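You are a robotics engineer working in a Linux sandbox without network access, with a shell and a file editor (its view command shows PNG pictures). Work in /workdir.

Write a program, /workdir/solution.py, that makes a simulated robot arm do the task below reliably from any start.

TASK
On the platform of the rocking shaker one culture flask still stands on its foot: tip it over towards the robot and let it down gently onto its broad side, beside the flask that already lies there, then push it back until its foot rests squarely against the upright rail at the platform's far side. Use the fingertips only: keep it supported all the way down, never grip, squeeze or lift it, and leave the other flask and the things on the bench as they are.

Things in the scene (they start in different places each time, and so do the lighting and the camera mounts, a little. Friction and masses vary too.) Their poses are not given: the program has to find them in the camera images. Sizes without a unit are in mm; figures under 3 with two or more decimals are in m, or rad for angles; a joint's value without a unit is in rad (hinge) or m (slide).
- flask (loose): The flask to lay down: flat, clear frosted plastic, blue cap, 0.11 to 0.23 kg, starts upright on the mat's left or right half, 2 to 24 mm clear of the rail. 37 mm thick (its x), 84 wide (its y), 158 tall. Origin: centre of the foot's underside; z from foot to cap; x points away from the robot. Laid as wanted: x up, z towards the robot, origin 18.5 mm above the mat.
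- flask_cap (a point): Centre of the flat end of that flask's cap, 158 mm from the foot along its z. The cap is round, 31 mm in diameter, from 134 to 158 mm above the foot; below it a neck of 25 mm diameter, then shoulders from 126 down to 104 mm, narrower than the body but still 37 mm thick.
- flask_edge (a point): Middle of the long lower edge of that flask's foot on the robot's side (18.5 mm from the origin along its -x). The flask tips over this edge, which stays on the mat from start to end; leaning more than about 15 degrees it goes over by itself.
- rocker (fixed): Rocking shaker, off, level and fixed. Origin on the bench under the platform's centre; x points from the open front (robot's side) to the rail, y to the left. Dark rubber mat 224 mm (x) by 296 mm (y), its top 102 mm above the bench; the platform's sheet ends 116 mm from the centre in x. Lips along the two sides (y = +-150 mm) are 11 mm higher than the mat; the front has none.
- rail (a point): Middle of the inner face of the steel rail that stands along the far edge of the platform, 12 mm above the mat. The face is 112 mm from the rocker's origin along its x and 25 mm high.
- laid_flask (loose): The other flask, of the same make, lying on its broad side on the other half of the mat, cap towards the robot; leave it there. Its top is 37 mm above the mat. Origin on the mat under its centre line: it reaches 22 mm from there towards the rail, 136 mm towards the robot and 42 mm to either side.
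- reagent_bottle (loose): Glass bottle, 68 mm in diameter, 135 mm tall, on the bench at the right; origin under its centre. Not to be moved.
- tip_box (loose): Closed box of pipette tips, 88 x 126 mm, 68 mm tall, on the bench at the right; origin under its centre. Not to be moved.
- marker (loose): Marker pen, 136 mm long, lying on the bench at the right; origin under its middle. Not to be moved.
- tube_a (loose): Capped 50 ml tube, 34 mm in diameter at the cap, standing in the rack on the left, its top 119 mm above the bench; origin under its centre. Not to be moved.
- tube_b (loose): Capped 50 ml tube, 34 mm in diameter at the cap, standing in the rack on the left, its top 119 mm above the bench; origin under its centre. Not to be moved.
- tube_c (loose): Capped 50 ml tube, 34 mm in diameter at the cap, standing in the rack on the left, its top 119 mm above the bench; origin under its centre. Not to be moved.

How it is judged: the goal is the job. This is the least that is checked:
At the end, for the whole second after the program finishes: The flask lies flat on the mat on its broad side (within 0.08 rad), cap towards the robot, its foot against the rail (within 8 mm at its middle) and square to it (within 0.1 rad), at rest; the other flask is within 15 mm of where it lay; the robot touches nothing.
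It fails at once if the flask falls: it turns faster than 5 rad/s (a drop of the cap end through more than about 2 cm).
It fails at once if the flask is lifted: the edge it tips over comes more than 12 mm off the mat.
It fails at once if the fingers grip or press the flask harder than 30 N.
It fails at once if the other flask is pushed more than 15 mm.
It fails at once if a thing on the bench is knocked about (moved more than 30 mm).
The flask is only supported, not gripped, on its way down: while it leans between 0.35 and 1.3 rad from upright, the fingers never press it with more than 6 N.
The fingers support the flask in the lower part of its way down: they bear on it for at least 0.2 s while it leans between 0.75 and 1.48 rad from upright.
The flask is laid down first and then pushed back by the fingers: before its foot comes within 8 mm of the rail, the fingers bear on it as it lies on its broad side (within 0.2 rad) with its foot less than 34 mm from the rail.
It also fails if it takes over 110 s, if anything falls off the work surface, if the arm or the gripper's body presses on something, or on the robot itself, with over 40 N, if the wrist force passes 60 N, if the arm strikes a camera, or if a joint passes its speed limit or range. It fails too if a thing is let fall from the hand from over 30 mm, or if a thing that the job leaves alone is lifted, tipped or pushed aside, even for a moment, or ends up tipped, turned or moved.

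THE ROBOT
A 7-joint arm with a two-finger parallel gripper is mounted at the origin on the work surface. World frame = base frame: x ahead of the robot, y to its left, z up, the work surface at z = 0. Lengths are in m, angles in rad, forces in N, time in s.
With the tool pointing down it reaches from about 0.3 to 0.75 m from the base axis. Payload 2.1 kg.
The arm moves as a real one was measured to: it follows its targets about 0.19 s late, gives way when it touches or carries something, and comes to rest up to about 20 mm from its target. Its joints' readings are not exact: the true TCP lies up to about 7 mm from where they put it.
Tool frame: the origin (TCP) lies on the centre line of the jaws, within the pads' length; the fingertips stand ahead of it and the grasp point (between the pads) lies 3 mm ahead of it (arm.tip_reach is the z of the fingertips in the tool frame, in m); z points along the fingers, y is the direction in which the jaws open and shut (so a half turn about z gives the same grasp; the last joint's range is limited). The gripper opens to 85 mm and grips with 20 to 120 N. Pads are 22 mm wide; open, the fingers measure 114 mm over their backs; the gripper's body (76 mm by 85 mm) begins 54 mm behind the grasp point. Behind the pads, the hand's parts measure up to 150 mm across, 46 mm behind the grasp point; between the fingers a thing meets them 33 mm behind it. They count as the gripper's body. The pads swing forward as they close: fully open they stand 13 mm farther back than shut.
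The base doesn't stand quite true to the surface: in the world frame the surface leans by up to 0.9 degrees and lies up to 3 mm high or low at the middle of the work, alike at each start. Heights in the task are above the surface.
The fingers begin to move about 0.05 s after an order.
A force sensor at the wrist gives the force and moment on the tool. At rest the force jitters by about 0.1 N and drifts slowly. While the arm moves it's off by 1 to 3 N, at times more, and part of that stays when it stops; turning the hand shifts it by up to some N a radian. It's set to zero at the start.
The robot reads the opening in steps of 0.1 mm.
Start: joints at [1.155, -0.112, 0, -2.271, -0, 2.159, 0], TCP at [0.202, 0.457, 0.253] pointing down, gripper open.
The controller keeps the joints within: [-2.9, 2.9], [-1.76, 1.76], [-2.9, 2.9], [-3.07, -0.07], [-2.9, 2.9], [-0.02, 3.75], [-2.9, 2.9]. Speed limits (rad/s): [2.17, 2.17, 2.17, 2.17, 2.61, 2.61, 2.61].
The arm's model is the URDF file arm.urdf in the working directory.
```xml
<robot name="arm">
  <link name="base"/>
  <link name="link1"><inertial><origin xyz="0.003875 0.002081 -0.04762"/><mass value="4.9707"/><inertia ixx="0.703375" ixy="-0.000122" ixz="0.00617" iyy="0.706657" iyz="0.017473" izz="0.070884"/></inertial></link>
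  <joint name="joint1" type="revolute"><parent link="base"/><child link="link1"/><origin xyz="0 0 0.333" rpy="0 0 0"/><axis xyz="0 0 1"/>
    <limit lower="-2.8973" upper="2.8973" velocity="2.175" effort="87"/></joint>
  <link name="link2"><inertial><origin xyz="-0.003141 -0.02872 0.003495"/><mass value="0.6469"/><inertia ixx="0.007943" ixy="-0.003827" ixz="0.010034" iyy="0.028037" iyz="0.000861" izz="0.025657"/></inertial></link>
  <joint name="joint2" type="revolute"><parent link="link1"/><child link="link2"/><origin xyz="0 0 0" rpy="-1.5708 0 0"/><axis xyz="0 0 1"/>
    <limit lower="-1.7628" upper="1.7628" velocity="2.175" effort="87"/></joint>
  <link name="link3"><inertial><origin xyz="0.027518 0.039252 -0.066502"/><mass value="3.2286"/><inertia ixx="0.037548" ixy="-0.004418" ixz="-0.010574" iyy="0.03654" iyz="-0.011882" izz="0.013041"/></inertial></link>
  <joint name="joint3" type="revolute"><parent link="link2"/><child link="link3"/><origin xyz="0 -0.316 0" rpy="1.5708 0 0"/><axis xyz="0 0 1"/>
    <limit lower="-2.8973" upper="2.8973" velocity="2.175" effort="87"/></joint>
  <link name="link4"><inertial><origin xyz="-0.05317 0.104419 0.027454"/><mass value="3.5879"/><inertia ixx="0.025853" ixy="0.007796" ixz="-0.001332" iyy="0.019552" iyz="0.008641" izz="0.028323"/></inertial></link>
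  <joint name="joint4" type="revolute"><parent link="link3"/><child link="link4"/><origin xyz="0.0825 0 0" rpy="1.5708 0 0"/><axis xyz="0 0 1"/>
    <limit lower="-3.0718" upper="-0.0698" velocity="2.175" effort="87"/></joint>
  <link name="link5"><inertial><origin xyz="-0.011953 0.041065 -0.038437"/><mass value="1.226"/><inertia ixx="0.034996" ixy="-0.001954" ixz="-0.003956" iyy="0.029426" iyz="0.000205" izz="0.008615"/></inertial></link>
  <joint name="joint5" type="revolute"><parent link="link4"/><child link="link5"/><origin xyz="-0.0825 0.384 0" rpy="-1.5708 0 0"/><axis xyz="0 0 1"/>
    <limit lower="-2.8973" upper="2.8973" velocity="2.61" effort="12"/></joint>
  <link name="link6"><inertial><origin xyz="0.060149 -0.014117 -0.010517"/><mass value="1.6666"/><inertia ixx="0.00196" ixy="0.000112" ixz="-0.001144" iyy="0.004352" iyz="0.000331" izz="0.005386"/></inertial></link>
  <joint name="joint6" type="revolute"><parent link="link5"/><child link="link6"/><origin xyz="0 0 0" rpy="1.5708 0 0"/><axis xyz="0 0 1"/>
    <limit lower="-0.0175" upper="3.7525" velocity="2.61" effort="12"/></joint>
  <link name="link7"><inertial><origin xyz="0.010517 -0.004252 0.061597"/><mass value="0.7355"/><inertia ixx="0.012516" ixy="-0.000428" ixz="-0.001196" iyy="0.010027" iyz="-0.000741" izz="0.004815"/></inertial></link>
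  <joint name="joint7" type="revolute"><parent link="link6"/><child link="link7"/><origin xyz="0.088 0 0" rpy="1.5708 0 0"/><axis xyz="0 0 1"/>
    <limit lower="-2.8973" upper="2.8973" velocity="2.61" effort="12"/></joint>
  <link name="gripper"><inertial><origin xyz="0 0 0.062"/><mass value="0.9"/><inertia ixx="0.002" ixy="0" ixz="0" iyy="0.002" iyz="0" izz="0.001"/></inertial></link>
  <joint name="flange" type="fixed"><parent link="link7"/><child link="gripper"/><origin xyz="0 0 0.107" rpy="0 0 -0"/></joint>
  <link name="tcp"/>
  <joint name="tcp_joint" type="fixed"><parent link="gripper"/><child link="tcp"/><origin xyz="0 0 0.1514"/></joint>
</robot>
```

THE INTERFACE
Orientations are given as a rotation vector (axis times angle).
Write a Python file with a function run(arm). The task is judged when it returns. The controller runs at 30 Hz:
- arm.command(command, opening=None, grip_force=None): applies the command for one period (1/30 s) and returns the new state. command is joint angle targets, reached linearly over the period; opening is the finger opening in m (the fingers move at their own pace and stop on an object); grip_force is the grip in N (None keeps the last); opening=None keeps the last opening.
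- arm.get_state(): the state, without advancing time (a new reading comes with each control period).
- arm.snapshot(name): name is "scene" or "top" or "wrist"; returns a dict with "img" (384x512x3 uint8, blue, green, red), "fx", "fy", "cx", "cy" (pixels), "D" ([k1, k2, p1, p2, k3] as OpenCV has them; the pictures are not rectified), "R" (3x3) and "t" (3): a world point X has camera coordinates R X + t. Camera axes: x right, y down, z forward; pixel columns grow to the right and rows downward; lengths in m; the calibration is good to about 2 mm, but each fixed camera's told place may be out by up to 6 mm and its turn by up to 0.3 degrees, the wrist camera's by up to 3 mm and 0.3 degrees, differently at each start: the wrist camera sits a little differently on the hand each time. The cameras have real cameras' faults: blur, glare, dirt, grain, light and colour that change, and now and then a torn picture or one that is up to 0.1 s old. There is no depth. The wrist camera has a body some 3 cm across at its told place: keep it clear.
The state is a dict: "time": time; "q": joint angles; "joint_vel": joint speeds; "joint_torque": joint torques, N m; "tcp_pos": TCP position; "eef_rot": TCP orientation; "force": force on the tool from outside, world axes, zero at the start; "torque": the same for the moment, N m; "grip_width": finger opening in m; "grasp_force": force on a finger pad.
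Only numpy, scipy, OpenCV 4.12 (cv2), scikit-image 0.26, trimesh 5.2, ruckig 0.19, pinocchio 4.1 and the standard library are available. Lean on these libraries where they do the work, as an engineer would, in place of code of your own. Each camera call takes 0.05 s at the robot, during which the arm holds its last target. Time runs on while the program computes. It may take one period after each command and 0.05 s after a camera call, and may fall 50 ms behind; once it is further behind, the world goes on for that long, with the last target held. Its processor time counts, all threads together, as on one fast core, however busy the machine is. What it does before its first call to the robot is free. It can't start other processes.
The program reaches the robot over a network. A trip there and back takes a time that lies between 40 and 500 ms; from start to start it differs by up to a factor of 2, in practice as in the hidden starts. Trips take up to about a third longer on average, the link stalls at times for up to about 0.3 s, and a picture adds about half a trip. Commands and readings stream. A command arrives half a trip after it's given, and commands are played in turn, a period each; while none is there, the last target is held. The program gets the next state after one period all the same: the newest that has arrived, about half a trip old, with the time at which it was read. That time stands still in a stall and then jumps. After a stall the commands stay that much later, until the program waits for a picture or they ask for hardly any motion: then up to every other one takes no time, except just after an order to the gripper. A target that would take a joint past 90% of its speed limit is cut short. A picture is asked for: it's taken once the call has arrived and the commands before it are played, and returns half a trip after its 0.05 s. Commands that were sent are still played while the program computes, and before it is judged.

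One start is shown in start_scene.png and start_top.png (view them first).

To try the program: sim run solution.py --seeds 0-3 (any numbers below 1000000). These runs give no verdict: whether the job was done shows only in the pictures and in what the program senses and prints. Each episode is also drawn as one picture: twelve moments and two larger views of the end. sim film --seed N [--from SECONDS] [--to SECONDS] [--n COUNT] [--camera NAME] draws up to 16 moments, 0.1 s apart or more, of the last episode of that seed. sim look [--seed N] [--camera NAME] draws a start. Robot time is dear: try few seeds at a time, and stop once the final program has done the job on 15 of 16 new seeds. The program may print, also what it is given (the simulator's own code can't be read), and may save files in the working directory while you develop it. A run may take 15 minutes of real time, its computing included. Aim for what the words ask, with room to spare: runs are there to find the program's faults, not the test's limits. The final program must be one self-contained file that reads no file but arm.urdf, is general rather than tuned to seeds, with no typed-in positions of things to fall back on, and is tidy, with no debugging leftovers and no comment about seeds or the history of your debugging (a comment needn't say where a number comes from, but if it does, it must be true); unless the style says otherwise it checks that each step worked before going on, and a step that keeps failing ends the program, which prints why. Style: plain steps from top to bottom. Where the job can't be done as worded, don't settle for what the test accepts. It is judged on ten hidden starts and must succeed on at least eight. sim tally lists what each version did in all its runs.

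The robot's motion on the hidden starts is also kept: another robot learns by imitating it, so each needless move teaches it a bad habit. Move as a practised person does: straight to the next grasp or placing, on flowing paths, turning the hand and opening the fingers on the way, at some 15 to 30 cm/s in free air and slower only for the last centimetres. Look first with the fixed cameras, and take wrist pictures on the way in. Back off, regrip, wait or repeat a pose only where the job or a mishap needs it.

View /workdir/start_scene.png

View /workdir/start_top.png

```bash
cd /workdir; ls -la; sim --help; sim run --help; sim look --help; sim film --help; nproc
```

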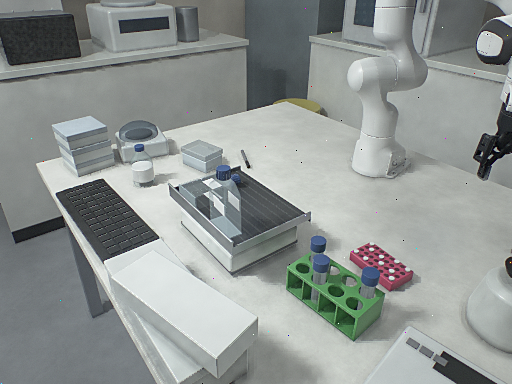

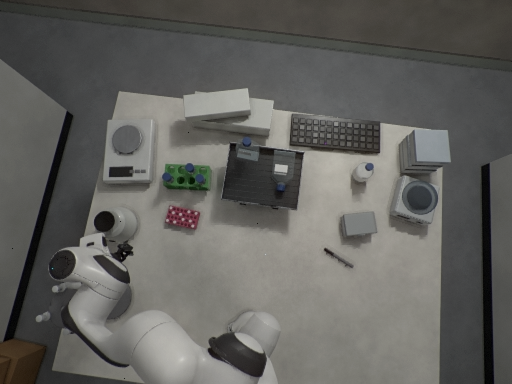

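```text
total 552
drwxr-xr-x  3 agent agent   4096 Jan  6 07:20 .
drwxr-xr-x 23 root  root    4096 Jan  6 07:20 ..
-rw-r--r--  1 agent agent   3563 Jan  1  1970 arm.urdf
drwxr-xr-x  2 agent agent   4096 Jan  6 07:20 pics
-rw-r--r--  1 agent agent 314057 Jan  1  1970 start_scene.png
-rw-r--r--  1 agent agent 231299 Jan  1  1970 start_top.png
usage: sim [-h] {run,look,film,tally} ...

positional arguments:
  {run,look,film,tally}

options:
  -h, --help            show this help message and exit
usage: sim run [-h] [--seeds SEEDS] [--film] program

positional arguments:
  program

options:
  -h, --help     show this help message and exit
  --seeds SEEDS
  --film
usage: sim look [-h] [--seed SEED] [--camera CAMERA]

options:
  -h, --help       show this help message and exit
  --seed SEED
  --camera CAMERA
usage: sim film [-h] [--seed SEED] [--from START] [--to STOP] [--n N]
                [--camera CAMERA]

options:
  -h, --help       show this help message and exit
  --seed SEED
  --from START
  --to STOP
  --n N
  --camera CAMERA
4
```

```bash
cd /workdir; ls pics; for s in 0 1 2 3; do sim look --seed $s; done; sim look --seed 0 --camera wrist; ls pics; sim tally
```

```text
picture: /workdir/pics/look_1.png
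picture: /workdir/pics/look_2.png
picture: /workdir/pics/look_3.png
picture: /workdir/pics/look_4.png
picture: /workdir/pics/look_5.png
look_1.png
look_2.png
look_3.png
look_4.png
look_5.png
no runs yet
```

View /workdir/pics/look_1.png

View /workdir/pics/look_2.png

View /workdir/pics/look_5.png

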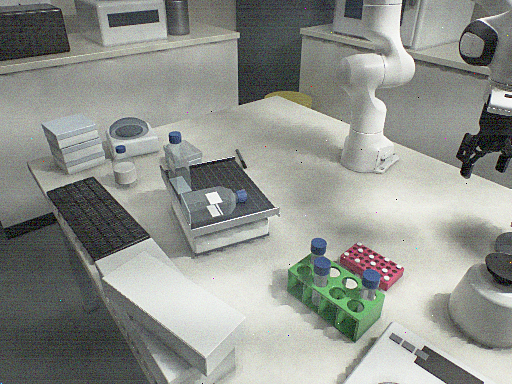

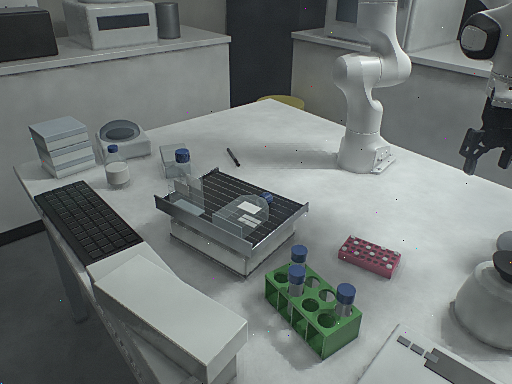

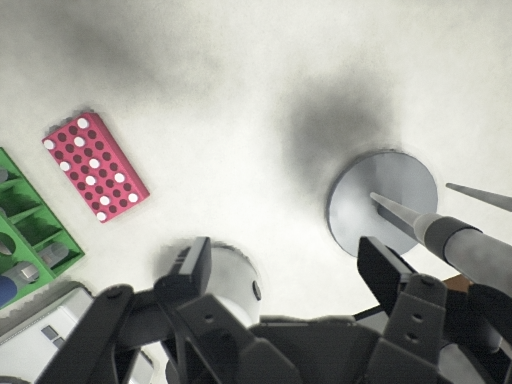

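```bash
mkdir -p /workdir/dev /workdir/data; cd /workdir; cat > dev/grab.py <<'E'
import pickle, time, os, numpy as np
def run(arm):
    d={'state':arm.get_state()}
    for n in ('top','scene','wrist'):
        d[n]=arm.snapshot(n); print(n, arm.get_state()['time'])
    print(arm.tip_reach, [a for a in dir(arm) if not a.startswith('_')])
    k=0
    while os.path.exists(f'/workdir/data/g{k}.pkl'): k+=1
    pickle.dump(d,open(f'/workdir/data/g{k}.pkl','wb'))
    print(k, d['state'])
    for n in ('top','scene','wrist'):
        c=d[n]; print(n,{a:np.round(c[a],4).tolist() for a in c if a!='img'}, -np.array(c['R']).T@c['t'])
E
sim run dev/grab.py --seeds 0-0; ls data pics
```

```text
seed 0: ran (3.01 s)
  peaks (forces smoothed over 0.04 s; joint_speed as a share of its limit): {'wrist_N': 0.04, 'joint_speed': 0.0}
  printed:
    top 0.375
    scene 0.925
    wrist 1.5417
    0.022 ['IKError', 'command', 'get_state', 'snapshot', 'tip_reach']
    0 {'time': 0.0, 'q': array([ 1.15498685e+00, -1.06289439e-01,  3.66361832e-06, -2.27238434e+00,
           -2.47142948e-08,  2.15912601e+00,  6.63485533e-06]), 'joint_vel': array([-0.00301361, -0.00057499, -0.00297905,  0.00015126,  0.00138937,
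            0.00429309,  0.00024573]), 'joint_torque': array([  0.14055323, -27.31848587,   0.05503519,  23.09015488,
             0.57839153,   2.64961138,   0.06597726]), 'tcp_pos': array([0.20152514, 0.45640244, 0.24994022]), 'eef_rot': array([ 2.62893565,  1.71298735, -0.00916004]), 'force': array([0., 0., 0.]), 'torque': array([-0.00265575, -0.00171784, -0.00399466]), 'grasp_force': 0.0, 'grip_width': 0.085455}
    top {'fx': 314.16, 'fy': 313.648, 'cx': 259.564, 'cy': 193.812, 'D': [-0.054, 0.0604, -0.0001, 0.0004, -0.0197], 'R': [[-0.0258, -0.9997, -0.0049], [-0.9771, 0.0263, -0.2113], [0.2113, -0.0007, -0.9774]], 't': [0.0298, 0.5463, 1.1959]} [0.28180206 0.01624543 1.284447  ]
    scene {'fx': 391.672, 'fy': 391.672, 'cx': 253.028, 'cy': 173.652, 'D': [0.0, 0.0, 0.0, 0.0, 0.0], 'R': [[-0.7882, 0.6154, 0.0047], [0.3101, 0.4037, -0.8607], [-0.5316, -0.677, -0.5091]], 't': [0.3809, -0.0338, 1.411]} [1.06073616 0.73437148 0.68744914]
    wrist {'fx': 245.6533, 'fy': 258.7733, 'cx': 255.5, 'cy': 191.5, 'D': [0.0112, 0.0008, 0.0, 0.0, 0.0], 'R': [[-0.9148, 0.4038, 0.0003], [0.3894, 0.8818, 0.2661], [0.1072, 0.2435, -0.964]], 't': [0.0146, -0.5146, 0.2433]} [0.18765795 0.38865757 0.37142474]
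1 run
data:
g0.pkl

pics:
look_1.png
look_2.png
look_3.png
look_4.png
look_5.png
```

```bash
cd /workdir; cat > dev/v.py <<'E'
import pickle,cv2,numpy as np
from scipy.spatial.transform import Rotation as Ro
np.set_printoptions(precision=4,suppress=True)
d=pickle.load(open('data/g0.pkl','rb'))
s=d['state'];R=Ro.from_rotvec(s['eef_rot']).as_matrix()
c=d['wrist'];C=-c['R'].T@c['t']
print(R);print('cam in tool',R.T@(C-s['tcp_pos']));print(R.T@c['R'].T)
def ortho(c,z,x0=.35,x1=.85,y0=-.3,y1=.3,r=.001):
    X,Y=np.meshgrid(np.arange(x1,x0,-r),np.arange(y1,y0,-r),indexing='ij')
    P=np.stack([X,Y,X*0+z],-1).reshape(-1,3)
    K=np.array([[c['fx'],0,c['cx']],[0,c['fy'],c['cy']],[0,0,1]])
    u=cv2.projectPoints(P,cv2.Rodrigues(c['R'])[0],c['t'],K,np.array(c['D']))[0].reshape(*X.shape,2).astype('f4')
    return cv2.remap(c['img'],u[...,0],u[...,1],cv2.INTER_CUBIC)
cv2.imwrite('pics/o.png',np.hstack([ortho(d['top'],.102),ortho(d['scene'],.102)]))
E
python3 dev/v.py
```

View /workdir/pics/o.png

```text
[[ 0.4039  0.9148 -0.0028]
 [ 0.9148 -0.4039 -0.0064]
 [-0.007   0.     -1.    ]]
cam in tool [-0.0684  0.0147 -0.121 ]
[[-0.0001  0.9621  0.2728]
 [-1.     -0.     -0.0003]
 [-0.0003 -0.2728  0.9621]]
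```

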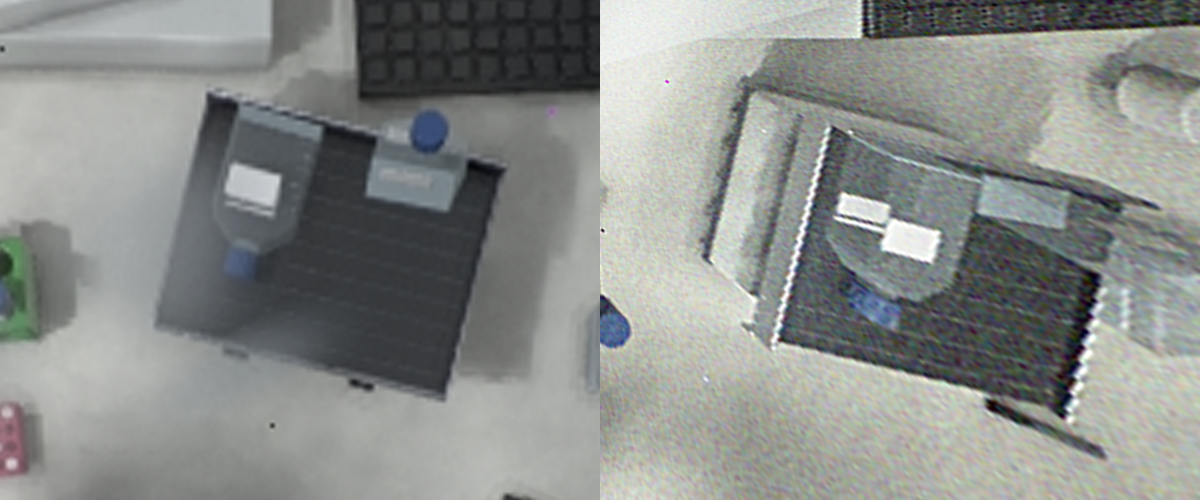

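```bash
cd /workdir; cat > dev/kin.py <<'E'
import numpy as np, pinocchio as pin
from scipy.spatial.transform import Rotation as Ro
np.set_printoptions(precision=3,suppress=True,linewidth=160)
M=pin.buildModelFromUrdf('/workdir/arm.urdf');D=M.createData();F=M.getFrameId('tcp')
def fk(q):
    pin.framesForwardKinematics(M,D,q);T=D.oMf[F];return T.translation.copy(),T.rotation.copy()
def jac(q): return pin.computeFrameJacobian(M,D,q,F,pin.LOCAL_WORLD_ALIGNED)
def ik(p,R,q,q3=0.,n=30):
    q=q.copy()
    for i in range(n):
        a,B=fk(q);e=np.r_[p-a,pin.log3(R@B.T),q3-q[2]]
        J=np.vstack([jac(q),np.eye(7)[2]])
        d=np.linalg.solve(J.T@J+1e-6*np.eye(7),J.T@e); q+=d*min(1,.3/max(1e-9,abs(d).max()))
        if abs(e).max()<1e-6:break
    return q
def hand(yaw,tilt,s=1):
    # tool y = s * forward
    B=np.array([[0,s,0],[s,0,0],[0,0,-1.]])
    return Ro.from_euler('ZY',[yaw,-tilt]).as_matrix()@B
if __name__=='__main__':
  for x in (.42,.45,.48,.52):
    for tilt in (25,30,35,40,45):
      for y,yaw in((0,0),(.08,-.25)):
        R=hand(yaw,np.radians(tilt));p=np.array([x,y,.108])-R@[0,-.03,.018]
        q=ik(p,R,np.array([0,0,0,-2.5,0,2.6,-1.57]))
        print(x,tilt,y,q)
E
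python3 dev/kin.py
```

```text
0.42 25 0 [-0.    -0.166  0.    -2.92  -0.     3.19  -1.571]
0.42 25 0.08 [ 0.086 -0.148  0.    -2.785 -1.004  2.976 -0.267]
0.42 30 0 [ 0.    -0.151 -0.    -2.977  0.     3.35  -1.571]
0.42 30 0.08 [ 0.07  -0.15   0.    -2.764 -1.409  2.982  0.116]
0.42 35 0 [-0.    -0.113 -0.    -3.025  0.     3.523 -1.571]
0.42 35 0.08 [ 0.095 -0.158  0.    -2.75  -1.735  2.944  0.454]
0.42 40 0 [-0.    -0.049  0.    -3.062  0.     3.711 -1.571]
0.42 40 0.08 [ 0.143 -0.174 -0.    -2.76  -1.958  2.872  0.708]
0.42 45 0 [-0.     0.042 -0.    -3.086 -0.     3.913 -1.571]
0.42 45 0.08 [ 0.199 -0.192  0.    -2.79  -2.1    2.778  0.888]
0.45 25 0 [-0.    -0.088  0.    -2.827 -0.     3.176 -1.571]
0.45 25 0.08 [ 0.084 -0.071  0.    -2.7   -0.963  2.972 -0.31 ]
0.45 30 0 [ 0.    -0.076 -0.    -2.885  0.     3.332 -1.571]
0.45 30 0.08 [ 0.066 -0.073 -0.    -2.681 -1.371  2.983  0.073]
0.45 35 0 [-0.    -0.045 -0.    -2.934  0.     3.5   -1.571]
0.45 35 0.08 [ 0.085 -0.08  -0.    -2.664 -1.711  2.95   0.421]
0.45 40 0 [-0.     0.008  0.    -2.973  0.     3.679 -1.571]
0.45 40 0.08 [ 0.128 -0.094 -0.    -2.671 -1.952  2.883  0.689]
0.45 45 0 [-0.     0.084 -0.    -2.999  0.     3.869 -1.571]
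0.45 45 0.08 [ 0.179 -0.111  0.    -2.7   -2.11   2.791  0.88 ]
0.48 25 0 [-0.    -0.015 -0.    -2.734 -0.     3.155 -1.571]
0.48 25 0.08 [ 0.085  0.001  0.    -2.616 -0.908  2.964 -0.365]
0.48 30 0 [ 0.    -0.007 -0.    -2.792  0.     3.309 -1.571]
0.48 30 0.08 [ 0.063 -0.001  0.    -2.6   -1.315  2.982  0.014]
0.48 35 0 [-0.     0.019 -0.    -2.842  0.     3.472 -1.571]
0.48 35 0.08 [ 0.076 -0.006  0.    -2.581 -1.67   2.956  0.371]
0.48 40 0 [-0.     0.064  0.    -2.883  0.     3.644 -1.571]
0.48 40 0.08 [ 0.114 -0.019  0.    -2.584 -1.931  2.894  0.655]
0.48 45 0 [-0.     0.128 -0.    -2.911  0.     3.824 -1.571]
0.48 45 0.08 [ 0.161 -0.034  0.    -2.61  -2.106  2.807  0.86 ]
0.52 25 0 [-0.     0.077 -0.    -2.606 -0.     3.119 -1.571]
0.52 25 0.08 [ 0.089  0.092  0.    -2.502 -0.821  2.948 -0.45 ]
0.52 30 0 [ 0.     0.081 -0.    -2.666  0.     3.271 -1.571]
0.52 30 0.08 [ 0.063  0.09   0.    -2.492 -1.219  2.977 -0.083]
0.52 35 0 [-0.     0.101  0.    -2.718  0.     3.429 -1.571]
0.52 35 0.08 [ 0.068  0.086  0.    -2.472 -1.591  2.962  0.283]
0.52 40 0 [-0.     0.136  0.    -2.76   0.     3.594 -1.571]
0.52 40 0.08 [ 0.098  0.076 -0.    -2.47  -1.88   2.91   0.588]
0.52 45 0 [-0.     0.188 -0.    -2.791  0.     3.765 -1.571]
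0.52 45 0.08 [ 0.14   0.062  0.    -2.49  -2.082  2.829  0.815]
```

```bash
cd /workdir; cat > dev/grab2.py <<'E'
import pickle, os, numpy as np, cv2, pinocchio as pin
from scipy.spatial.transform import Rotation as Ro
M=pin.buildModelFromUrdf('arm.urdf');D=M.createData();F=M.getFrameId('tcp')
def fk(q):
    pin.framesForwardKinematics(M,D,q);T=D.oMf[F];return T.translation.copy(),T.rotation.copy()
def jac(q): return pin.computeFrameJacobian(M,D,q,F,pin.LOCAL_WORLD_ALIGNED)
def ik(p,R,q,n=30):
    q=q.copy()
    for i in range(n):
        a,B=fk(q);e=np.r_[p-a,pin.log3(R@B.T),-q[2]]
        J=np.vstack([jac(q),np.eye(7)[2]])
        d=np.linalg.solve(J.T@J+1e-6*np.eye(7),J.T@e); q+=d*min(1,.3/max(1e-9,abs(d).max()))
        if abs(e).max()<1e-6:break
    return q
def hand(yaw,tilt,s=1):
    B=np.array([[0,s,0],[s,0,0],[0,0,-1.]])
    return Ro.from_euler('ZY',[yaw,-tilt]).as_matrix()@B
def blobs(c,z):
    im=cv2.GaussianBlur(c['img'],(0,0),1).astype('f4')
    m=((im[...,0]-im[...,2])/(im[...,0]+im[...,2]+20)>.2).astype('u1')
    n,l,st,ce=cv2.connectedComponentsWithStats(m)
    K=np.array([[c['fx'],0,c['cx']],[0,c['fy'],c['cy']],[0,0,1]]);C=-c['R'].T@c['t'];o=[]
    for i in range(1,n):
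        if st[i,4]<15: continue
        r=c['R'].T@np.r_[cv2.undistortPoints(ce[i].reshape(1,1,2),K,np.array(c['D'])).ravel(),1]
        o.append(C+r*(z-C[2])/r[2])
    return o
def run(arm):
    d={'state':arm.get_state()};log=[]
    for n in ('top','scene'): d[n]=arm.snapshot(n)
    e,cap=min(((np.linalg.norm(a-b),a) for a in blobs(d['top'],.25) for b in blobs(d['scene'],.25) if .5<a[0]<.8 and abs(a[1])<.25),key=lambda x:x[0])
    print(e,cap)
    q=d['state']['q']
    def go(q0,q1,T,hold=0,op=None):
        n=int(T*30)
        for i in range(1,n+1+int(hold*30)):
            s=min(1,i/n);s=s**3*(10-15*s+6*s*s);c=q0+(q1-q0)*s
            log.append((c,arm.command(c,opening=op)))
        return q1
    yaw=np.arctan2(cap[1],cap[0])
    q1=ik(cap+[-.03,0,.11],hand(yaw,0),np.array([0,.3,0,-2,0,2.3,-1.57]))
    q=go(q,q1,3,.6,.045)
    d['w1']=arm.snapshot('wrist');d['s1']=arm.get_state()
    if e<.02 and not os.path.exists('data/nodyn'):
        q2=ik(cap+[0,0,.06],hand(yaw,0),q);q=go(q,q2,1,1)
        d['w2']=arm.snapshot('wrist');d['s2']=arm.get_state()
        q3=ik(cap+[-.15,0,.06],hand(yaw,.3),q);q=go(q,q3,3,1,.085)
        q4=q.copy();q4=ik(cap+[-.16,0,-.02],hand(yaw,.3),q);q4[5]+=.1;q=go(q,q4,4,1)
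        d['w3']=arm.snapshot('wrist');d['s3']=arm.get_state()
        q=go(q,q3,2,1)
    d['log']=log
    k=0
    while os.path.exists(f'/workdir/data/h{k}.pkl'): k+=1
    pickle.dump(d,open(f'/workdir/data/h{k}.pkl','wb'));print(k)
E
sim run dev/grab2.py --seeds 0-1
```

```text
seed 0: ran (21.84 s)
  peaks (forces smoothed over 0.04 s; joint_speed as a share of its limit): {'wrist_N': 1.49, 'joint_speed': 0.4}
  printed:
    0.014897769846734422 [ 0.66267766 -0.11059019  0.25      ]
    1
seed 1: ran (21.3 s)
  peaks (forces smoothed over 0.04 s; joint_speed as a share of its limit): {'wrist_N': 0.94, 'joint_speed': 0.37}
  printed:
    0.013906195744625083 [0.67729913 0.00674862 0.25      ]
    0
seed 0 drawn, picture: /workdir/pics/film_3_0.png
seed 1 drawn, picture: /workdir/pics/film_3_1.png
2 run
```

```bash
cd /workdir; python3 -c "import matplotlib" ; cat > dev/v2.py <<'E'
import pickle,cv2,numpy as np,sys
sys.path.insert(0,'dev');from kin import *
rows=[]
for k in (0,1):
    d=pickle.load(open(f'data/h{k}.pkl','rb'))
    rows.append(np.hstack([d[w]['img'] for w in('w1','w2','w3')]))
    for w in '123':
        s=d['s'+w];c=d['w'+w];R=Ro.from_rotvec(s['eef_rot']).as_matrix();print('cam in tool',1000*R.T@(-c['R'].T@c['t']-s['tcp_pos']),1000*(fk(s['q'])[0]-s['tcp_pos']))
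    if k==1:
      for i,(c,s) in enumerate(d['log']):
        if i%8==0: print(i,'%.2f'%s['time'],np.round(1000*fk(c)[0]),np.round(1000*(s['tcp_pos']-fk(c)[0]),1),np.round(1000*(s['q']-c),1),np.round(s['force'],1),'%.4f'%s['grip_width'])
cv2.imwrite('pics/o.png',np.vstack(rows))
E
python3 dev/v2.py
```

View /workdir/pics/o.png

View /workdir/pics/film_3_0.png

```text
cam in tool [ -68.442   14.673 -121.005] [-0.     0.002 -0.   ]
cam in tool [ -68.419   14.677 -121.009] [-0.     0.002 -0.   ]
cam in tool [ -68.418   14.679 -121.013] [-0.     0.004  0.   ]
cam in tool [ -68.417   14.677 -121.009] [ 0.     0.002 -0.   ]
cam in tool [ -68.424   14.677 -121.011] [ 0.     0.002 -0.   ]
cam in tool [ -68.417   14.679 -121.014] [0.001 0.004 0.   ]
0 0.98 [202. 456. 250.] [ 0. -0. -0.] [ 0. -0. -0. -0. -0.  0.  0.] [-0.  -0.1  0. ] 0.0855
8 1.21 [207. 455. 251.] [-5.8  0.9 -1.1] [11.4 -3.1 -0.  -6.5  0.   3.3 13.5] [-0.  -0.1 -0.1] 0.0855
16 1.51 [235. 450. 256.] [-34.    6.1  -7.4] [ 66.1 -16.5  -0.  -38.5   0.   18.9  78.5] [ 0.4  0.3 -0.4] 0.0626
24 1.76 [293. 433. 266.] [-88.9  21.9 -19.4] [ 173.3  -44.8   -0.  -103.     0.    51.4  212. ] [-0.6  0.6 -0.9] 0.0450
32 2.02 [376. 393. 282.] [-148.7   54.9  -31.6] [ 294.2  -88.8   -0.1 -189.5    0.    99.6  360.5] [-0.9  0.1 -0.1] 0.0450
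40 2.27 [468. 321. 300.] [-187.5  112.3  -40.2] [ 396.5 -123.7   -1.4 -258.7    0.   146.5  482.8] [0.4 1.6 0.7] 0.0450
48 2.58 [549. 220. 318.] [-173.3  168.   -41.4] [ 424.7 -133.7   -4.3 -278.5   -0.   157.6  516.1] [-1.6  0.9  0.5] 0.0450
56 2.80 [603. 106. 334.] [-163.3  235.7  -46.5] [ 493.6 -151.6   -6.7 -318.2    0.   178.3  598.8] [ 0.3  1.2 -2.3] 0.0450
64 3.09 [627.   4. 347.] [-99.6 241.1 -40. ] [ 436.3 -137.6   -7.7 -287.9    0.   162.4  528.1] [0.  4.3 1.1] 0.0450
72 3.33 [633. -68. 355.] [-47.5 207.9 -33.2] [ 350.3 -113.9   -9.  -242.1    0.   139.4  428.7] [ 0.3 -1.3 -1.2] 0.0450
80 3.61 [ 633. -103.  359.] [-13.5 131.5 -22.9] [ 216.3  -76.8   -9.2 -166.9    0.   100.1  269.7] [-1.3  0.8 -2.9] 0.0450
88 3.90 [ 633. -111.  360.] [ -2.9  51.2 -13.2] [ 88.  -40.7  -9.2 -92.6   0.   61.1 116.2] [-1.3 -1.4 -1.4] 0.0450
96 4.14 [ 633. -111.  360.] [-2.1 12.3 -8.6] [ 27.3 -21.5  -9.2 -54.1   0.   41.3  41.9] [-1.9 -2.  -0.4] 0.0450
104 4.38 [ 633. -111.  360.] [-1.6  0.6 -7.1] [  9.3 -13.3  -9.2 -38.6   0.   33.7  17.6] [-2.5  0.2 -0.1] 0.0450
112 5.26 [ 634. -111.  358.] [-2.4  0.3 -5.2] [  8.7 -15.3  -9.2 -36.7   0.   29.4  15.1] [-2.2  0.2  0.1] 0.0450
120 5.51 [ 644. -111.  342.] [-13.    0.4  11.5] [  6.  -53.4  -9.2 -48.5   0.    3.1  12.5] [-2.2  0.2  0.2] 0.0450
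128 5.79 [ 658. -111.  318.] [-26.4   0.4  33.6] [   2.5 -102.6   -9.1  -63.7    0.   -32.4    8.9] [-2.  -0.3  0.8] 0.0450
136 6.07 [ 663. -111.  310.] [-27.3  -0.1  28.2] [  1.2 -90.7  -8.7 -57.9   0.  -43.9   7.7] [-2.4  1.1  1.1] 0.0450
144 6.34 [ 663. -111.  310.] [-14.5  -0.6   2.6] [  1.2 -34.1  -6.  -39.6   0.  -13.7   7.7] [-2.4 -0.1  0.3] 0.0450
152 6.59 [ 663. -111.  310.] [-8.5 -1.  -8.1] [  1.2  -7.   -5.2 -26.4   0.   -2.7   7.7] [-2.1  0.3 -0.5] 0.0450
160 6.83 [ 663. -111.  310.] [-7.1 -1.3 -6.3] [  1.2  -6.1  -5.1 -21.3   0.   -2.7   7.7] [-2.   0.3  0.2] 0.0450
168 7.62 [ 663. -111.  310.] [-6.8 -1.3 -6. ] [  1.2  -6.1  -5.1 -20.5   0.   -2.7   7.7] [-2.3  0.6 -0.2] 0.0450
176 7.95 [ 662. -111.  310.] [-5.9 -1.2 -6.4] [  1.7  -0.5  -5.1 -12.8  -0.2  -7.5   8.2] [-2.1  0.6  0.1] 0.0450
184 8.19 [ 657. -111.  312.] [-1.5 -0.7 -8.3] [  3.8  26.3  -5.1  24.8  -1.1 -30.6  11. ] [-2.1  0.6  0.3] 0.0653
192 8.47 [ 647. -112.  316.] [  8.4   0.1 -11.8] [  8.2  81.7  -5.1 102.4  -3.1 -78.1  16.7] [-2.4  0.4  0.2] 0.0851
200 8.75 [ 631. -113.  320.] [ 27.    0.6 -14.9] [  14.8  163.4   -5.1  216.6   -6.  -137.8   25.1] [-1.4  0.4  0.2] 0.0851
208 9.01 [ 610. -114.  323.] [ 46.2   1.6 -15.7] [  22.7  234.8   -5.1  314.1   -9.6 -187.7   35.5] [-1.7  0.1  0.6] 0.0851
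216 9.28 [ 584. -114.  323.] [ 58.3   0.5 -10.6] [  26.4  266.8   -5.1  360.1  -13.4 -214.3   41.9] [-1.4 -0.   0.1] 0.0851
224 9.53 [ 559. -113.  320.] [65.  -1.9 -4.7] [  26.7  277.3   -5.1  373.9  -17.  -223.2   43.8] [-1.2  0.2 -0.5] 0.0851
232 9.80 [ 537. -112.  316.] [61.9 -3.2 -0.1] [  25.3  252.9   -5.1  337.2  -19.9 -202.7   43.3] [-2.1  0.4  0.3] 0.0851
240 10.08 [ 522. -111.  313.] [50.6 -3.3  1.3] [  22.3  204.6   -5.1  266.8  -21.9 -161.9   40.9] [-1.4  1.  -0.2] 0.0851
248 10.34 [ 514. -111.  310.] [34.4 -2.7 -0.8] [  17.9  144.5   -5.1  180.1  -22.8 -111.2   36.8] [-2.1 -0.3 -1.1] 0.0851
256 10.62 [ 513. -111.  310.] [15.8 -1.3 -4.7] [ 13.5  78.5  -5.1  87.7 -23.  -58.4  32.5] [-1.2 -0.4 -0.2] 0.0851
264 10.88 [ 513. -111.  310.] [ 5.6 -0.3 -7.1] [ 11.3  42.7  -5.1  38.4 -23.  -30.8  30.4] [-2.2 -0.1 -0.4] 0.0851
272 11.15 [ 513. -111.  310.] [ 1.7  0.2 -7.9] [ 10.6  28.9  -5.1  20.2 -23.  -21.3  29.8] [-2.1  0.2 -0.9] 0.0851
280 11.41 [ 513. -111.  310.] [ 1.5  0.3 -7.9] [ 10.6  28.1  -5.1  19.1 -23.  -20.4  29.8] [-1.8 -0.1 -0.7] 0.0851
288 11.68 [ 513. -111.  310.] [ 1.5  0.3 -7.9] [ 10.6  28.1  -5.1  19.1 -23.  -20.4  29.8] [-1.8  0.2 -0.6] 0.0851
296 11.91 [ 513. -111.  310.] [ 1.4  0.3 -7.7] [ 10.6  27.8  -5.1  19.6 -23.1 -21.6  29.9] [-2.   0.  -0.6] 0.0851
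304 12.22 [ 513. -111.  308.] [ 1.1  0.4 -6.4] [ 10.7  26.2  -5.1  22.2 -23.3 -27.7  30.2] [-2.   0.3 -0.7] 0.0851
312 12.47 [ 514. -111.  306.] [ 0.3  0.7 -3.7] [ 10.8  22.6  -5.1  27.6 -23.7 -40.4  30.8] [-2.   0.5 -0.6] 0.0851
320 12.76 [ 515. -111.  301.] [-0.8  1.1 -0.2] [ 10.9  16.8  -5.1  33.4 -24.2 -56.2  31.5] [-1.8  0.3 -0.2] 0.0851
328 12.99 [ 517. -112.  295.] [-2.3  1.6  4.1] [ 11.    8.9  -5.1  39.6 -24.8 -75.   32.4] [-1.6 -0.3 -0.2] 0.0851
336 13.28 [ 518. -113.  288.] [-3.8  2.1  7.7] [ 11.   -0.5  -5.1  41.5 -25.3 -88.8  33.2] [-1.9 -0.1 -0.9] 0.0851
344 13.55 [ 520. -113.  280.] [-5.4  2.7 11. ] [  11.   -11.    -5.1   41.5  -25.8 -100.5   33.9] [-2.   0.8 -0.4] 0.0851
352 13.77 [ 521. -114.  273.] [-6.2  3.2 13.9] [  10.9  -18.6   -5.1   44.1  -26.4 -113.4   34.8] [-1.9  0.2  0.3] 0.0851
360 14.04 [ 522. -115.  265.] [-5.5  3.2 13.2] [  10.7  -18.2   -5.1   43.2  -26.6 -112.1   35. ] [-1.8  0.8 -0.4] 0.0851
368 14.33 [ 523. -115.  259.] [-4.6  3.1 10.8] [  10.4  -15.2   -5.1   39.2  -26.5 -102.4   34.9] [-1.6  0.2 -0.1] 0.0851
376 14.57 [ 523. -116.  254.] [-4.   3.1  9.1] [ 10.1 -13.2  -5.1  35.9 -26.4 -94.8  34.9] [-1.7 -0.1 -0.4] 0.0851
384 14.88 [ 523. -116.  250.] [-3.4  2.9  5. ] [  9.7  -7.8  -5.1  27.1 -26.  -74.5  34.3] [-1.9 -0.5 -1. ] 0.0851
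392 15.15 [ 523. -116.  248.] [-3.1  2.7  1.8] [  9.4  -3.5  -5.1  19.9 -25.6 -58.2  33.7] [-2.5  0.5 -0.5] 0.0851
400 15.41 [ 523. -116.  247.] [-3.   2.6 -1.1] [  9.2   0.5  -5.1  13.4 -25.2 -43.2  33.2] [-1.6 -0.2 -0.2] 0.0851
408 15.67 [ 523. -116.  247.] [-2.9  2.5 -3.2] [  9.    3.5  -5.1   8.4 -24.9 -31.8  32.8] [-1.   0.1 -1. ] 0.0851
416 15.95 [ 523. -116.  247.] [-2.9  2.4 -4.2] [  8.9   4.8  -5.1   6.  -24.7 -26.3  32.6] [-1.5  0.6 -0.6] 0.0851
424 16.21 [ 523. -116.  247.] [-2.9  2.4 -4.3] [  8.9   4.9  -5.1   5.6 -24.7 -25.5  32.6] [-1.6  0.4 -0.7] 0.0851
432 16.46 [ 523. -116.  247.] [-2.9  2.4 -4.3] [  8.9   4.9  -5.1   5.6 -24.7 -25.5  32.6] [-1.5  0.3 -0.6] 0.0851
440 17.29 [ 523. -116.  247.] [-2.9  2.4 -4.4] [  8.9   5.   -5.1   5.5 -24.7 -25.1  32.6] [-1.6  0.2 -0.6] 0.0851
448 17.52 [ 523. -116.  250.] [-2.9  2.2 -7. ] [  8.8   8.9  -5.1  -0.7 -24.2 -10.6  31.9] [-1.6  0.5 -0.5] 0.0851
456 17.81 [ 523. -115.  258.] [ -2.4   1.5 -15.4] [  8.4  21.   -5.1 -20.  -22.8  34.8  29.9] [-1.6  0.5 -0.8] 0.0851
464 18.07 [ 521. -114.  272.] [ -1.    0.4 -28.9] [  7.9  40.1  -5.1 -50.6 -20.5 106.4  26.7] [-1.5  0.4 -0.6] 0.0851
472 18.36 [ 519. -113.  287.] [  3.6  -1.4 -42. ] [  7.3  61.3  -5.1 -78.8 -18.  183.8  23.2] [-1.5 -0.1 -0.1] 0.0851
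480 18.63 [ 515. -112.  301.] [  7.6  -2.6 -43.7] [  6.7  67.2  -5.1 -75.8 -15.9 188.8  20.2] [-1.9  1.  -1.4] 0.0851
488 18.88 [ 513. -111.  308.] [  8.   -2.8 -36.5] [  6.5  55.6  -5.1 -62.1 -14.7 155.7  18.6] [-1.1  0.8 -0.4] 0.0851
496 19.14 [ 513. -111.  310.] [  5.7  -2.2 -24.5] [  6.4  38.1  -5.1 -37.8 -14.4  95.9  18.2] [-2.2 -0.3 -0.2] 0.0851
504 19.41 [ 513. -111.  310.] [  3.3  -1.6 -14.3] [  6.4  23.8  -5.1 -18.2 -14.4  49.   18.2] [-1.9  0.1 -0.9] 0.0851
512 19.68 [ 513. -111.  310.] [  2.4  -1.4 -11. ] [  6.4  19.2  -5.1 -11.6 -14.4  33.1  18.2] [-1.6  0.7 -0.3] 0.0851
520 19.93 [ 513. -111.  310.] [  2.2  -1.3 -11. ] [  6.4  19.2  -5.1 -11.5 -14.4  32.2  18.2] [-1.5  0.4 -0.2] 0.0851
Traceback (most recent call last):
  File "<string>", line 1, in <module>
    import matplotlib
ModuleNotFoundError: No module named 'matplotlib'
```

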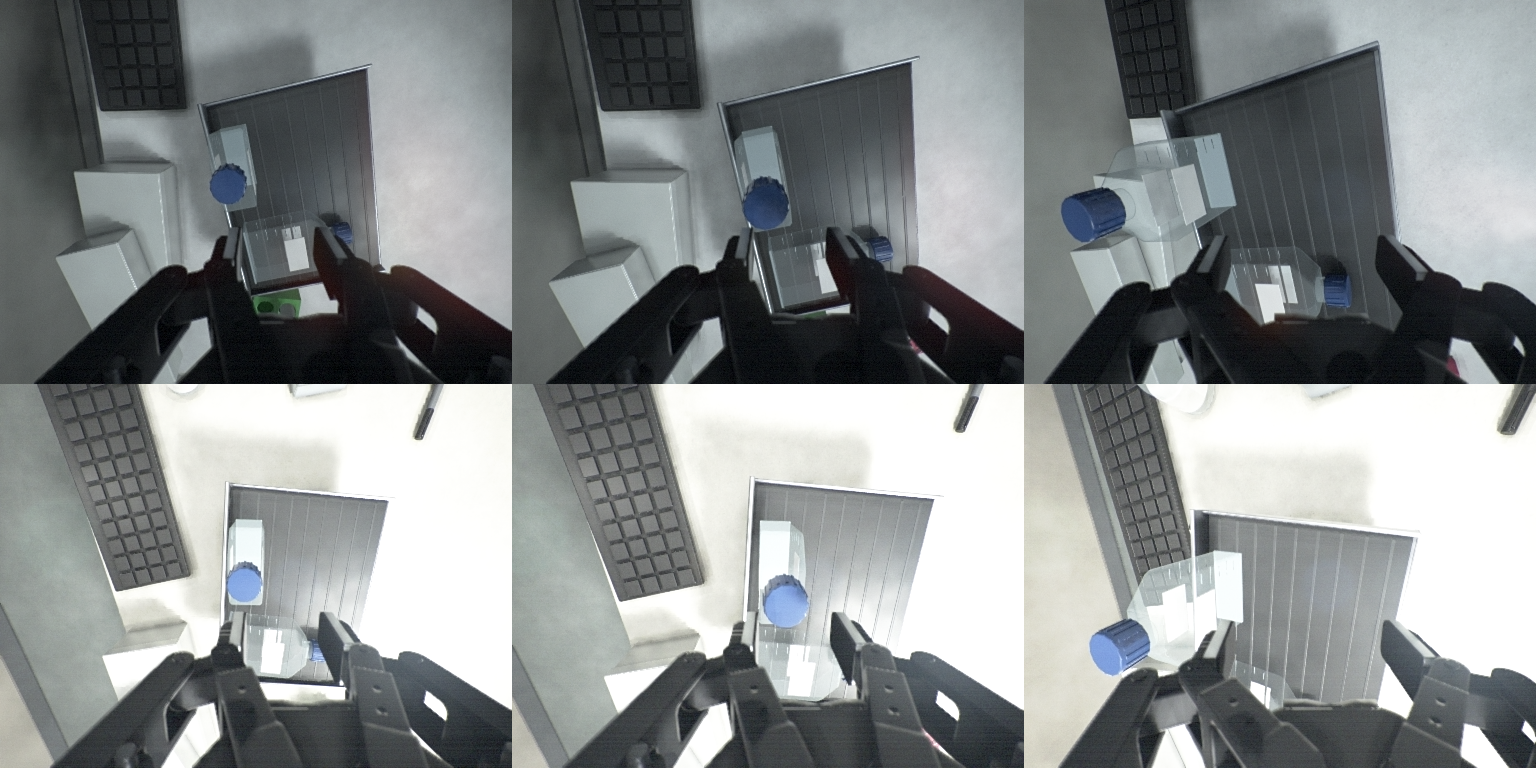

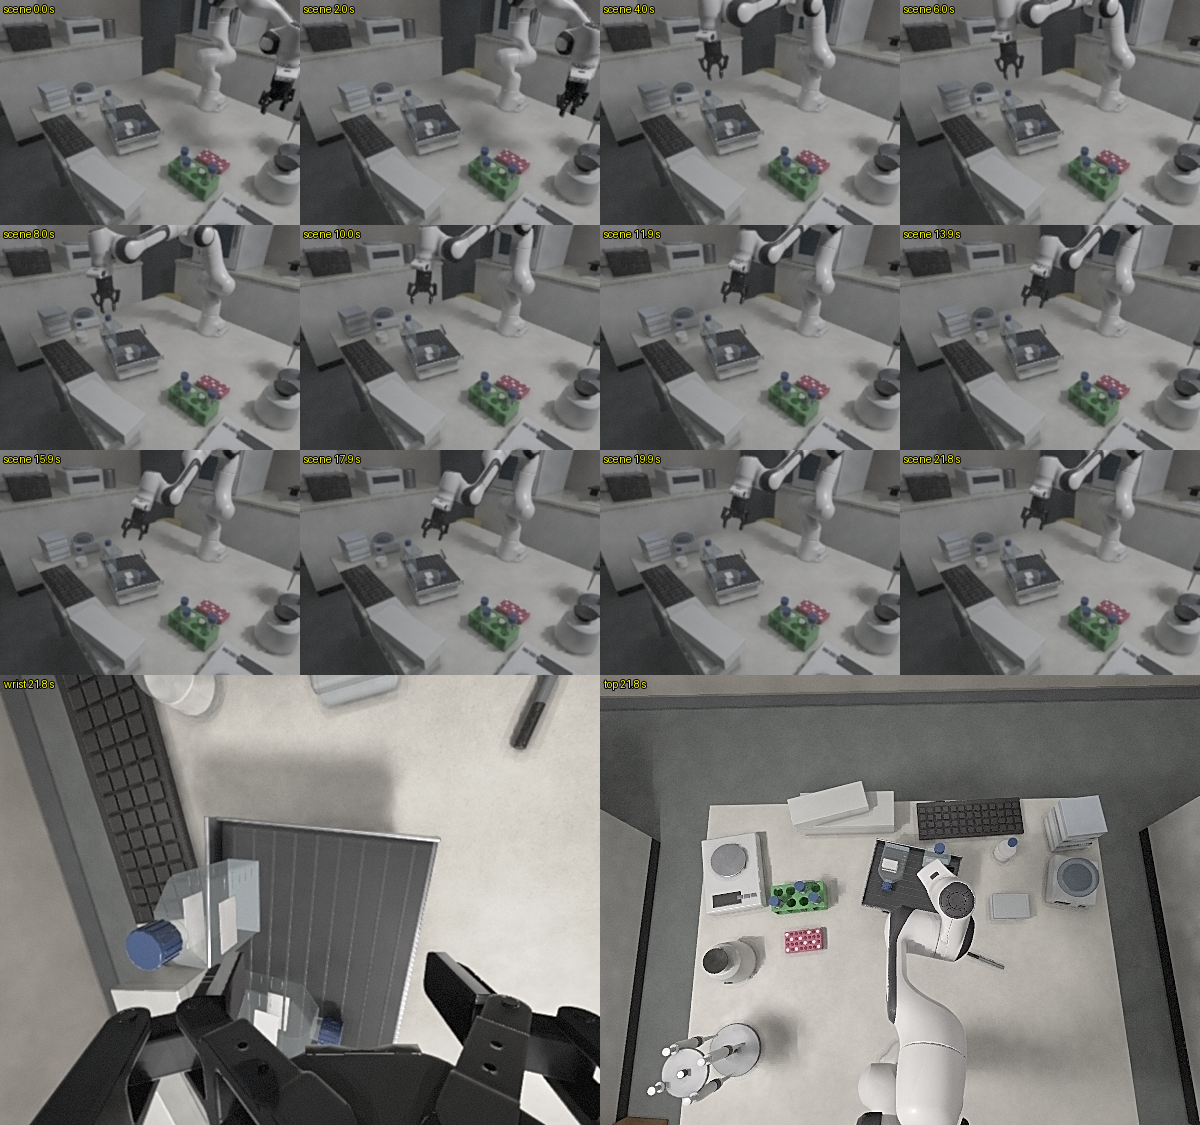

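```bash
cd /workdir; cat > dev/id.py <<'E'
import pickle,numpy as np,sys
sys.path.insert(0,'dev');from kin import *
Kq=np.array([40,30,50,25,35,25,10.]);Kx=np.array([750,750,750,15,15,15.])
for k in (1,0):
    d=pickle.load(open(f'data/h{k}.pkl','rb'));L=d['log']
    print(np.round(np.diff([s['time'] for c,s in L[:60]])*1000))
    for i in list(range(100,170,10))+list(range(275,440,12))+[520]:
        c,s=L[i];q=s['q'];J=jac(q);K=np.diag(Kq)+J.T@np.diag(Kx)@J
        print(i,np.round(s['joint_torque']-pin.computeGeneralizedGravity(M,D,q),2),np.round(K@(c-q),2),np.round(s['joint_vel'],3))
E
python3 dev/id.py
```

```text
[ 33.  33.  33.  33.  33.  17.   8.  33.  33.  33.  17.  33.  33. 100.  25.  25.  33.  33.  42.  33.  33.  17.  25.  33.  33.  17.  33.  33.  33.  58.  33.
  17.  25.  33.  33.  75.  33.  17.   8.  33.  33.  25.  33.  33.  33.  67.  33.  50.  33.  33.  42.  33.  33.   0.   8.  33.  33.  67.  33.]
100 [ 0.27 -1.41  0.94  2.09  0.04 -0.62 -0.32] [-1.05 -2.93 -0.1   4.05 -0.35 -0.05 -0.49] [-0.05   0.028  0.     0.052 -0.001 -0.023 -0.071]
110 [-0.34 -1.36  0.55  2.21  0.01 -0.6  -0.34] [-0.13 -2.62  0.68  3.46 -0.03 -0.15 -0.38] [ 0.001  0.002 -0.002  0.001 -0.     0.002  0.001]
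120 [-0.33 -1.36  0.55  2.22 -0.02 -0.61 -0.33] [ 0.87  7.26  1.54 -0.31  0.29  1.59 -0.36] [ 0.001  0.     0.001  0.     0.     0.003 -0.001]
130 [-0.05 -0.22  0.74  1.8   0.02 -0.1  -0.31] [ 2.33 20.34  2.81 -5.07  0.76  4.23 -0.32] [ 0.002  0.061 -0.001  0.022 -0.     0.002  0.   ]
140 [ 0.4  -1.23  0.85  2.17  0.06  0.85 -0.23] [ 2.08  9.94  2.44  0.15  0.65  4.33 -0.28] [-0.     0.217  0.011  0.067  0.001  0.126 -0.   ]
150 [ 0.54 -3.    0.84  2.86  0.08  0.85 -0.18] [ 1.35 -3.83  1.59  5.65  0.39  2.63 -0.25] [0.001 0.066 0.001 0.046 0.002 0.013 0.   ]
160 [ 0.54 -1.61  0.84  2.02  0.07  0.64 -0.2 ] [ 1.33 -3.38  1.57  4.55  0.38  2.06 -0.25] [ 0.001  0.002  0.     0.011 -0.     0.003  0.   ]
275 [-0.82 -2.98 -0.23  0.71  0.82  1.03 -0.33] [-0.44 -4.39  0.21  2.73  0.82  1.65 -0.42] [-0.002 -0.002 -0.001 -0.005 -0.001  0.006  0.001]
287 [-0.83 -2.98 -0.24  0.68  0.83  1.04 -0.32] [-0.44 -4.39  0.21  2.72  0.82  1.64 -0.42] [-0.     0.    -0.002  0.001 -0.001 -0.001 -0.002]
299 [-0.82 -2.98 -0.25  0.69  0.84  1.02 -0.33] [-0.44 -4.15  0.21  2.52  0.82  1.68 -0.42] [-0.     0.001 -0.002 -0.001 -0.    -0.004 -0.   ]
311 [-0.83 -2.92 -0.24  0.64  0.82  1.02 -0.33] [-0.44 -2.81  0.21  1.4   0.84  1.92 -0.43] [-0.002 -0.001 -0.002 -0.004 -0.001  0.007 -0.002]
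323 [-0.83 -2.55 -0.24  0.62  0.83  1.04 -0.32] [-0.47 -0.49  0.19 -0.38  0.86  2.31 -0.44] [-0.001 -0.001 -0.003 -0.026  0.002  0.045 -0.003]
335 [-0.84 -1.82 -0.24  0.64  0.83  1.04 -0.33] [-0.52  2.15  0.14 -2.1   0.87  2.72 -0.46] [-0.002 -0.     0.002 -0.054  0.004  0.089 -0.005]
347 [-0.82 -1.   -0.25  0.62  0.84  1.06 -0.33] [-0.61  4.29  0.05 -3.13  0.87  2.98 -0.47] [-0.001  0.014 -0.002 -0.068  0.001  0.127 -0.005]
359 [-0.82 -1.2  -0.24  0.67  0.83  1.06 -0.31] [-0.72  4.68 -0.05 -3.46  0.86  2.97 -0.47] [-0.001  0.043 -0.001 -0.063  0.004  0.15  -0.008]
371 [-0.84 -1.21 -0.25  0.68  0.84  1.08 -0.33] [-0.8   3.51 -0.14 -2.6   0.85  2.72 -0.46] [-0.002  0.038  0.001 -0.062  0.004  0.143 -0.004]
383 [-0.84 -1.22 -0.26  0.68  0.83  1.09 -0.32] [-0.86  1.64 -0.2  -0.97  0.83  2.47 -0.45] [-0.001  0.031  0.002 -0.05   0.004  0.12  -0.007]
395 [-0.84 -1.22 -0.25  0.66  0.83  1.09 -0.32] [-0.86 -0.33 -0.22  0.86  0.81  2.29 -0.44] [-0.     0.022 -0.001 -0.033  0.003  0.082 -0.004]
407 [-0.85 -1.2  -0.25  0.64  0.83  1.1  -0.34] [-0.84 -1.91 -0.21  2.39  0.8   2.17 -0.43] [ 0.003  0.011 -0.001 -0.016  0.     0.034 -0.001]
419 [-0.85 -1.15 -0.25  0.6   0.84  1.1  -0.34] [-0.83 -2.46 -0.2   2.93  0.79  2.12 -0.43] [-0.     0.    -0.001 -0.004 -0.001  0.003  0.001]
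431 [-0.84 -1.16 -0.26  0.58  0.83  1.09 -0.32] [-0.83 -2.45 -0.2   2.93  0.79  2.11 -0.43] [-0.001 -0.001 -0.002  0.001 -0.001  0.001 -0.001]
520 [-0.29 -2.89  0.18  2.11  0.48 -0.42 -0.19] [ 0.14 -4.85  0.62  4.    0.56  0.12 -0.28] [ 0.002  0.002 -0.     0.     0.     0.002 -0.   ]
[33.  8.  0. 33. 33. 92. 17. 33. 50. 33. 33.  0. 25. 33. 75. 33. 33. 33. 17. 17. 50. 50. 33. 25. 33. 42. 33. 25. 17. 33. 42. 33. 33. 17. 33. 33. 67. 25. 33.
 33. 17. 33. 33. 33. 33. 58. 33. 33. 33. 33. 33. 25.  0. 33. 33. 17. 33. 33. 83.]
100 [-0.13 -1.42  0.55  2.12 -0.01 -0.62 -0.31] [-0.38 -2.89  0.33  3.76 -0.15 -0.14 -0.44] [-0.014  0.017  0.003  0.029  0.    -0.012 -0.031]
110 [-0.34 -1.4   0.44  2.23 -0.02 -0.59 -0.33] [-0.3  -2.65  0.4   3.46 -0.1  -0.16 -0.38] [ 0.    -0.003 -0.001  0.001 -0.    -0.002 -0.   ]
120 [-0.35 -1.31  0.42  2.2  -0.01 -0.59 -0.33] [-0.35  7.31  0.37 -0.26 -0.11  1.6  -0.39] [-0.003  0.002  0.001 -0.    -0.001 -0.     0.001]
130 [-0.39 -0.11  0.38  1.76 -0.04  0.17 -0.34] [-0.43 19.25  0.33 -4.3  -0.14  4.31 -0.39] [-0.003  0.094  0.     0.039  0.003 -0.     0.002]
140 [-0.5  -2.03  0.31  2.48 -0.03  0.86 -0.33] [-0.48  5.54  0.26  2.02 -0.15  3.74 -0.38] [ 0.001  0.215 -0.002  0.073  0.002  0.121  0.002]
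150 [-0.55 -2.54  0.27  2.62 -0.04  0.83 -0.33] [-0.53 -4.34  0.2   5.66 -0.16  2.5  -0.38] [-0.     0.027 -0.002  0.033  0.     0.    -0.   ]
160 [-0.56 -1.62  0.27  2.06 -0.03  0.64 -0.32] [-0.54 -3.2   0.19  4.35 -0.16  1.99 -0.38] [-0.001  0.001 -0.001  0.005  0.002 -0.001  0.   ]
275 [ 0.17 -3.03  0.75  0.69 -0.24  1.02 -0.26] [ 0.36 -4.44  0.95  2.72 -0.16  1.64 -0.35] [-0.002  0.001 -0.001 -0.    -0.002  0.002  0.002]
287 [ 0.18 -3.03  0.76  0.66 -0.25  1.02 -0.26] [ 0.36 -4.43  0.95  2.71 -0.16  1.63 -0.35] [ 0.001 -0.001 -0.001 -0.     0.     0.     0.002]
299 [ 0.17 -3.02  0.75  0.67 -0.24  1.02 -0.26] [ 0.36 -4.2   0.95  2.51 -0.16  1.67 -0.35] [-0.001  0.001 -0.     0.001  0.    -0.001  0.001]
311 [ 0.17 -2.88  0.74  0.61 -0.25  1.01 -0.28] [ 0.36 -2.92  0.95  1.46 -0.17  1.88 -0.35] [-0.     0.001 -0.001 -0.009 -0.001  0.018  0.   ]
323 [ 0.16 -2.52  0.75  0.6  -0.25  1.03 -0.27] [ 0.36 -0.66  0.95 -0.24 -0.17  2.26 -0.35] [-0.     0.004 -0.001 -0.029  0.     0.05  -0.   ]
335 [ 0.17 -1.63  0.77  0.6  -0.27  1.03 -0.26] [ 0.36  1.47  0.94 -1.35 -0.19  2.55 -0.35] [-0.     0.     0.001 -0.061  0.001  0.1    0.   ]
347 [ 0.17 -1.07  0.76  0.61 -0.28  1.03 -0.25] [ 0.36  3.37  0.94 -2.28 -0.21  2.78 -0.35] [ 0.001  0.024 -0.002 -0.067 -0.     0.137  0.   ]
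359 [ 0.17 -1.25  0.76  0.65 -0.29  1.05 -0.26] [ 0.37  3.06  0.95 -2.12 -0.22  2.69 -0.35] [ 0.001  0.04  -0.001 -0.063  0.002  0.151  0.002]
371 [ 0.17 -1.16  0.75  0.58 -0.31  1.06 -0.25] [ 0.39  2.69  0.97 -1.92 -0.24  2.55 -0.35] [ 0.002  0.036  0.001 -0.06   0.001  0.138  0.001]
383 [ 0.16 -1.27  0.77  0.65 -0.32  1.07 -0.26] [ 0.41  1.07  0.99 -0.48 -0.25  2.4  -0.35] [-0.002  0.03   0.    -0.049 -0.002  0.114 -0.001]
395 [ 0.19 -1.26  0.77  0.64 -0.32  1.09 -0.25] [ 0.42 -0.75  1.    1.21 -0.26  2.23 -0.35] [-0.     0.017 -0.001 -0.031 -0.002  0.074  0.   ]
407 [ 0.17 -1.23  0.76  0.63 -0.34  1.1  -0.25] [ 0.42 -2.07  1.01  2.5  -0.27  2.14 -0.35] [-0.     0.009  0.001 -0.014 -0.     0.028 -0.   ]
419 [ 0.17 -1.17  0.75  0.54 -0.34  1.1  -0.25] [ 0.43 -2.48  1.01  2.91 -0.27  2.1  -0.35] [-0.002  0.001  0.002  0.     0.001  0.001  0.001]
431 [ 0.17 -1.18  0.77  0.56 -0.33  1.1  -0.25] [ 0.43 -2.47  1.01  2.89 -0.27  2.09 -0.35] [-0.001 -0.003 -0.     0.001  0.001 -0.001  0.002]
520 [ 0.22 -2.95  0.79  2.1  -0.28 -0.45 -0.26] [ 0.35 -4.89  0.95  3.97 -0.18  0.1  -0.35] [ 0.001  0.     0.001  0.    -0.002  0.    -0.   ]
```

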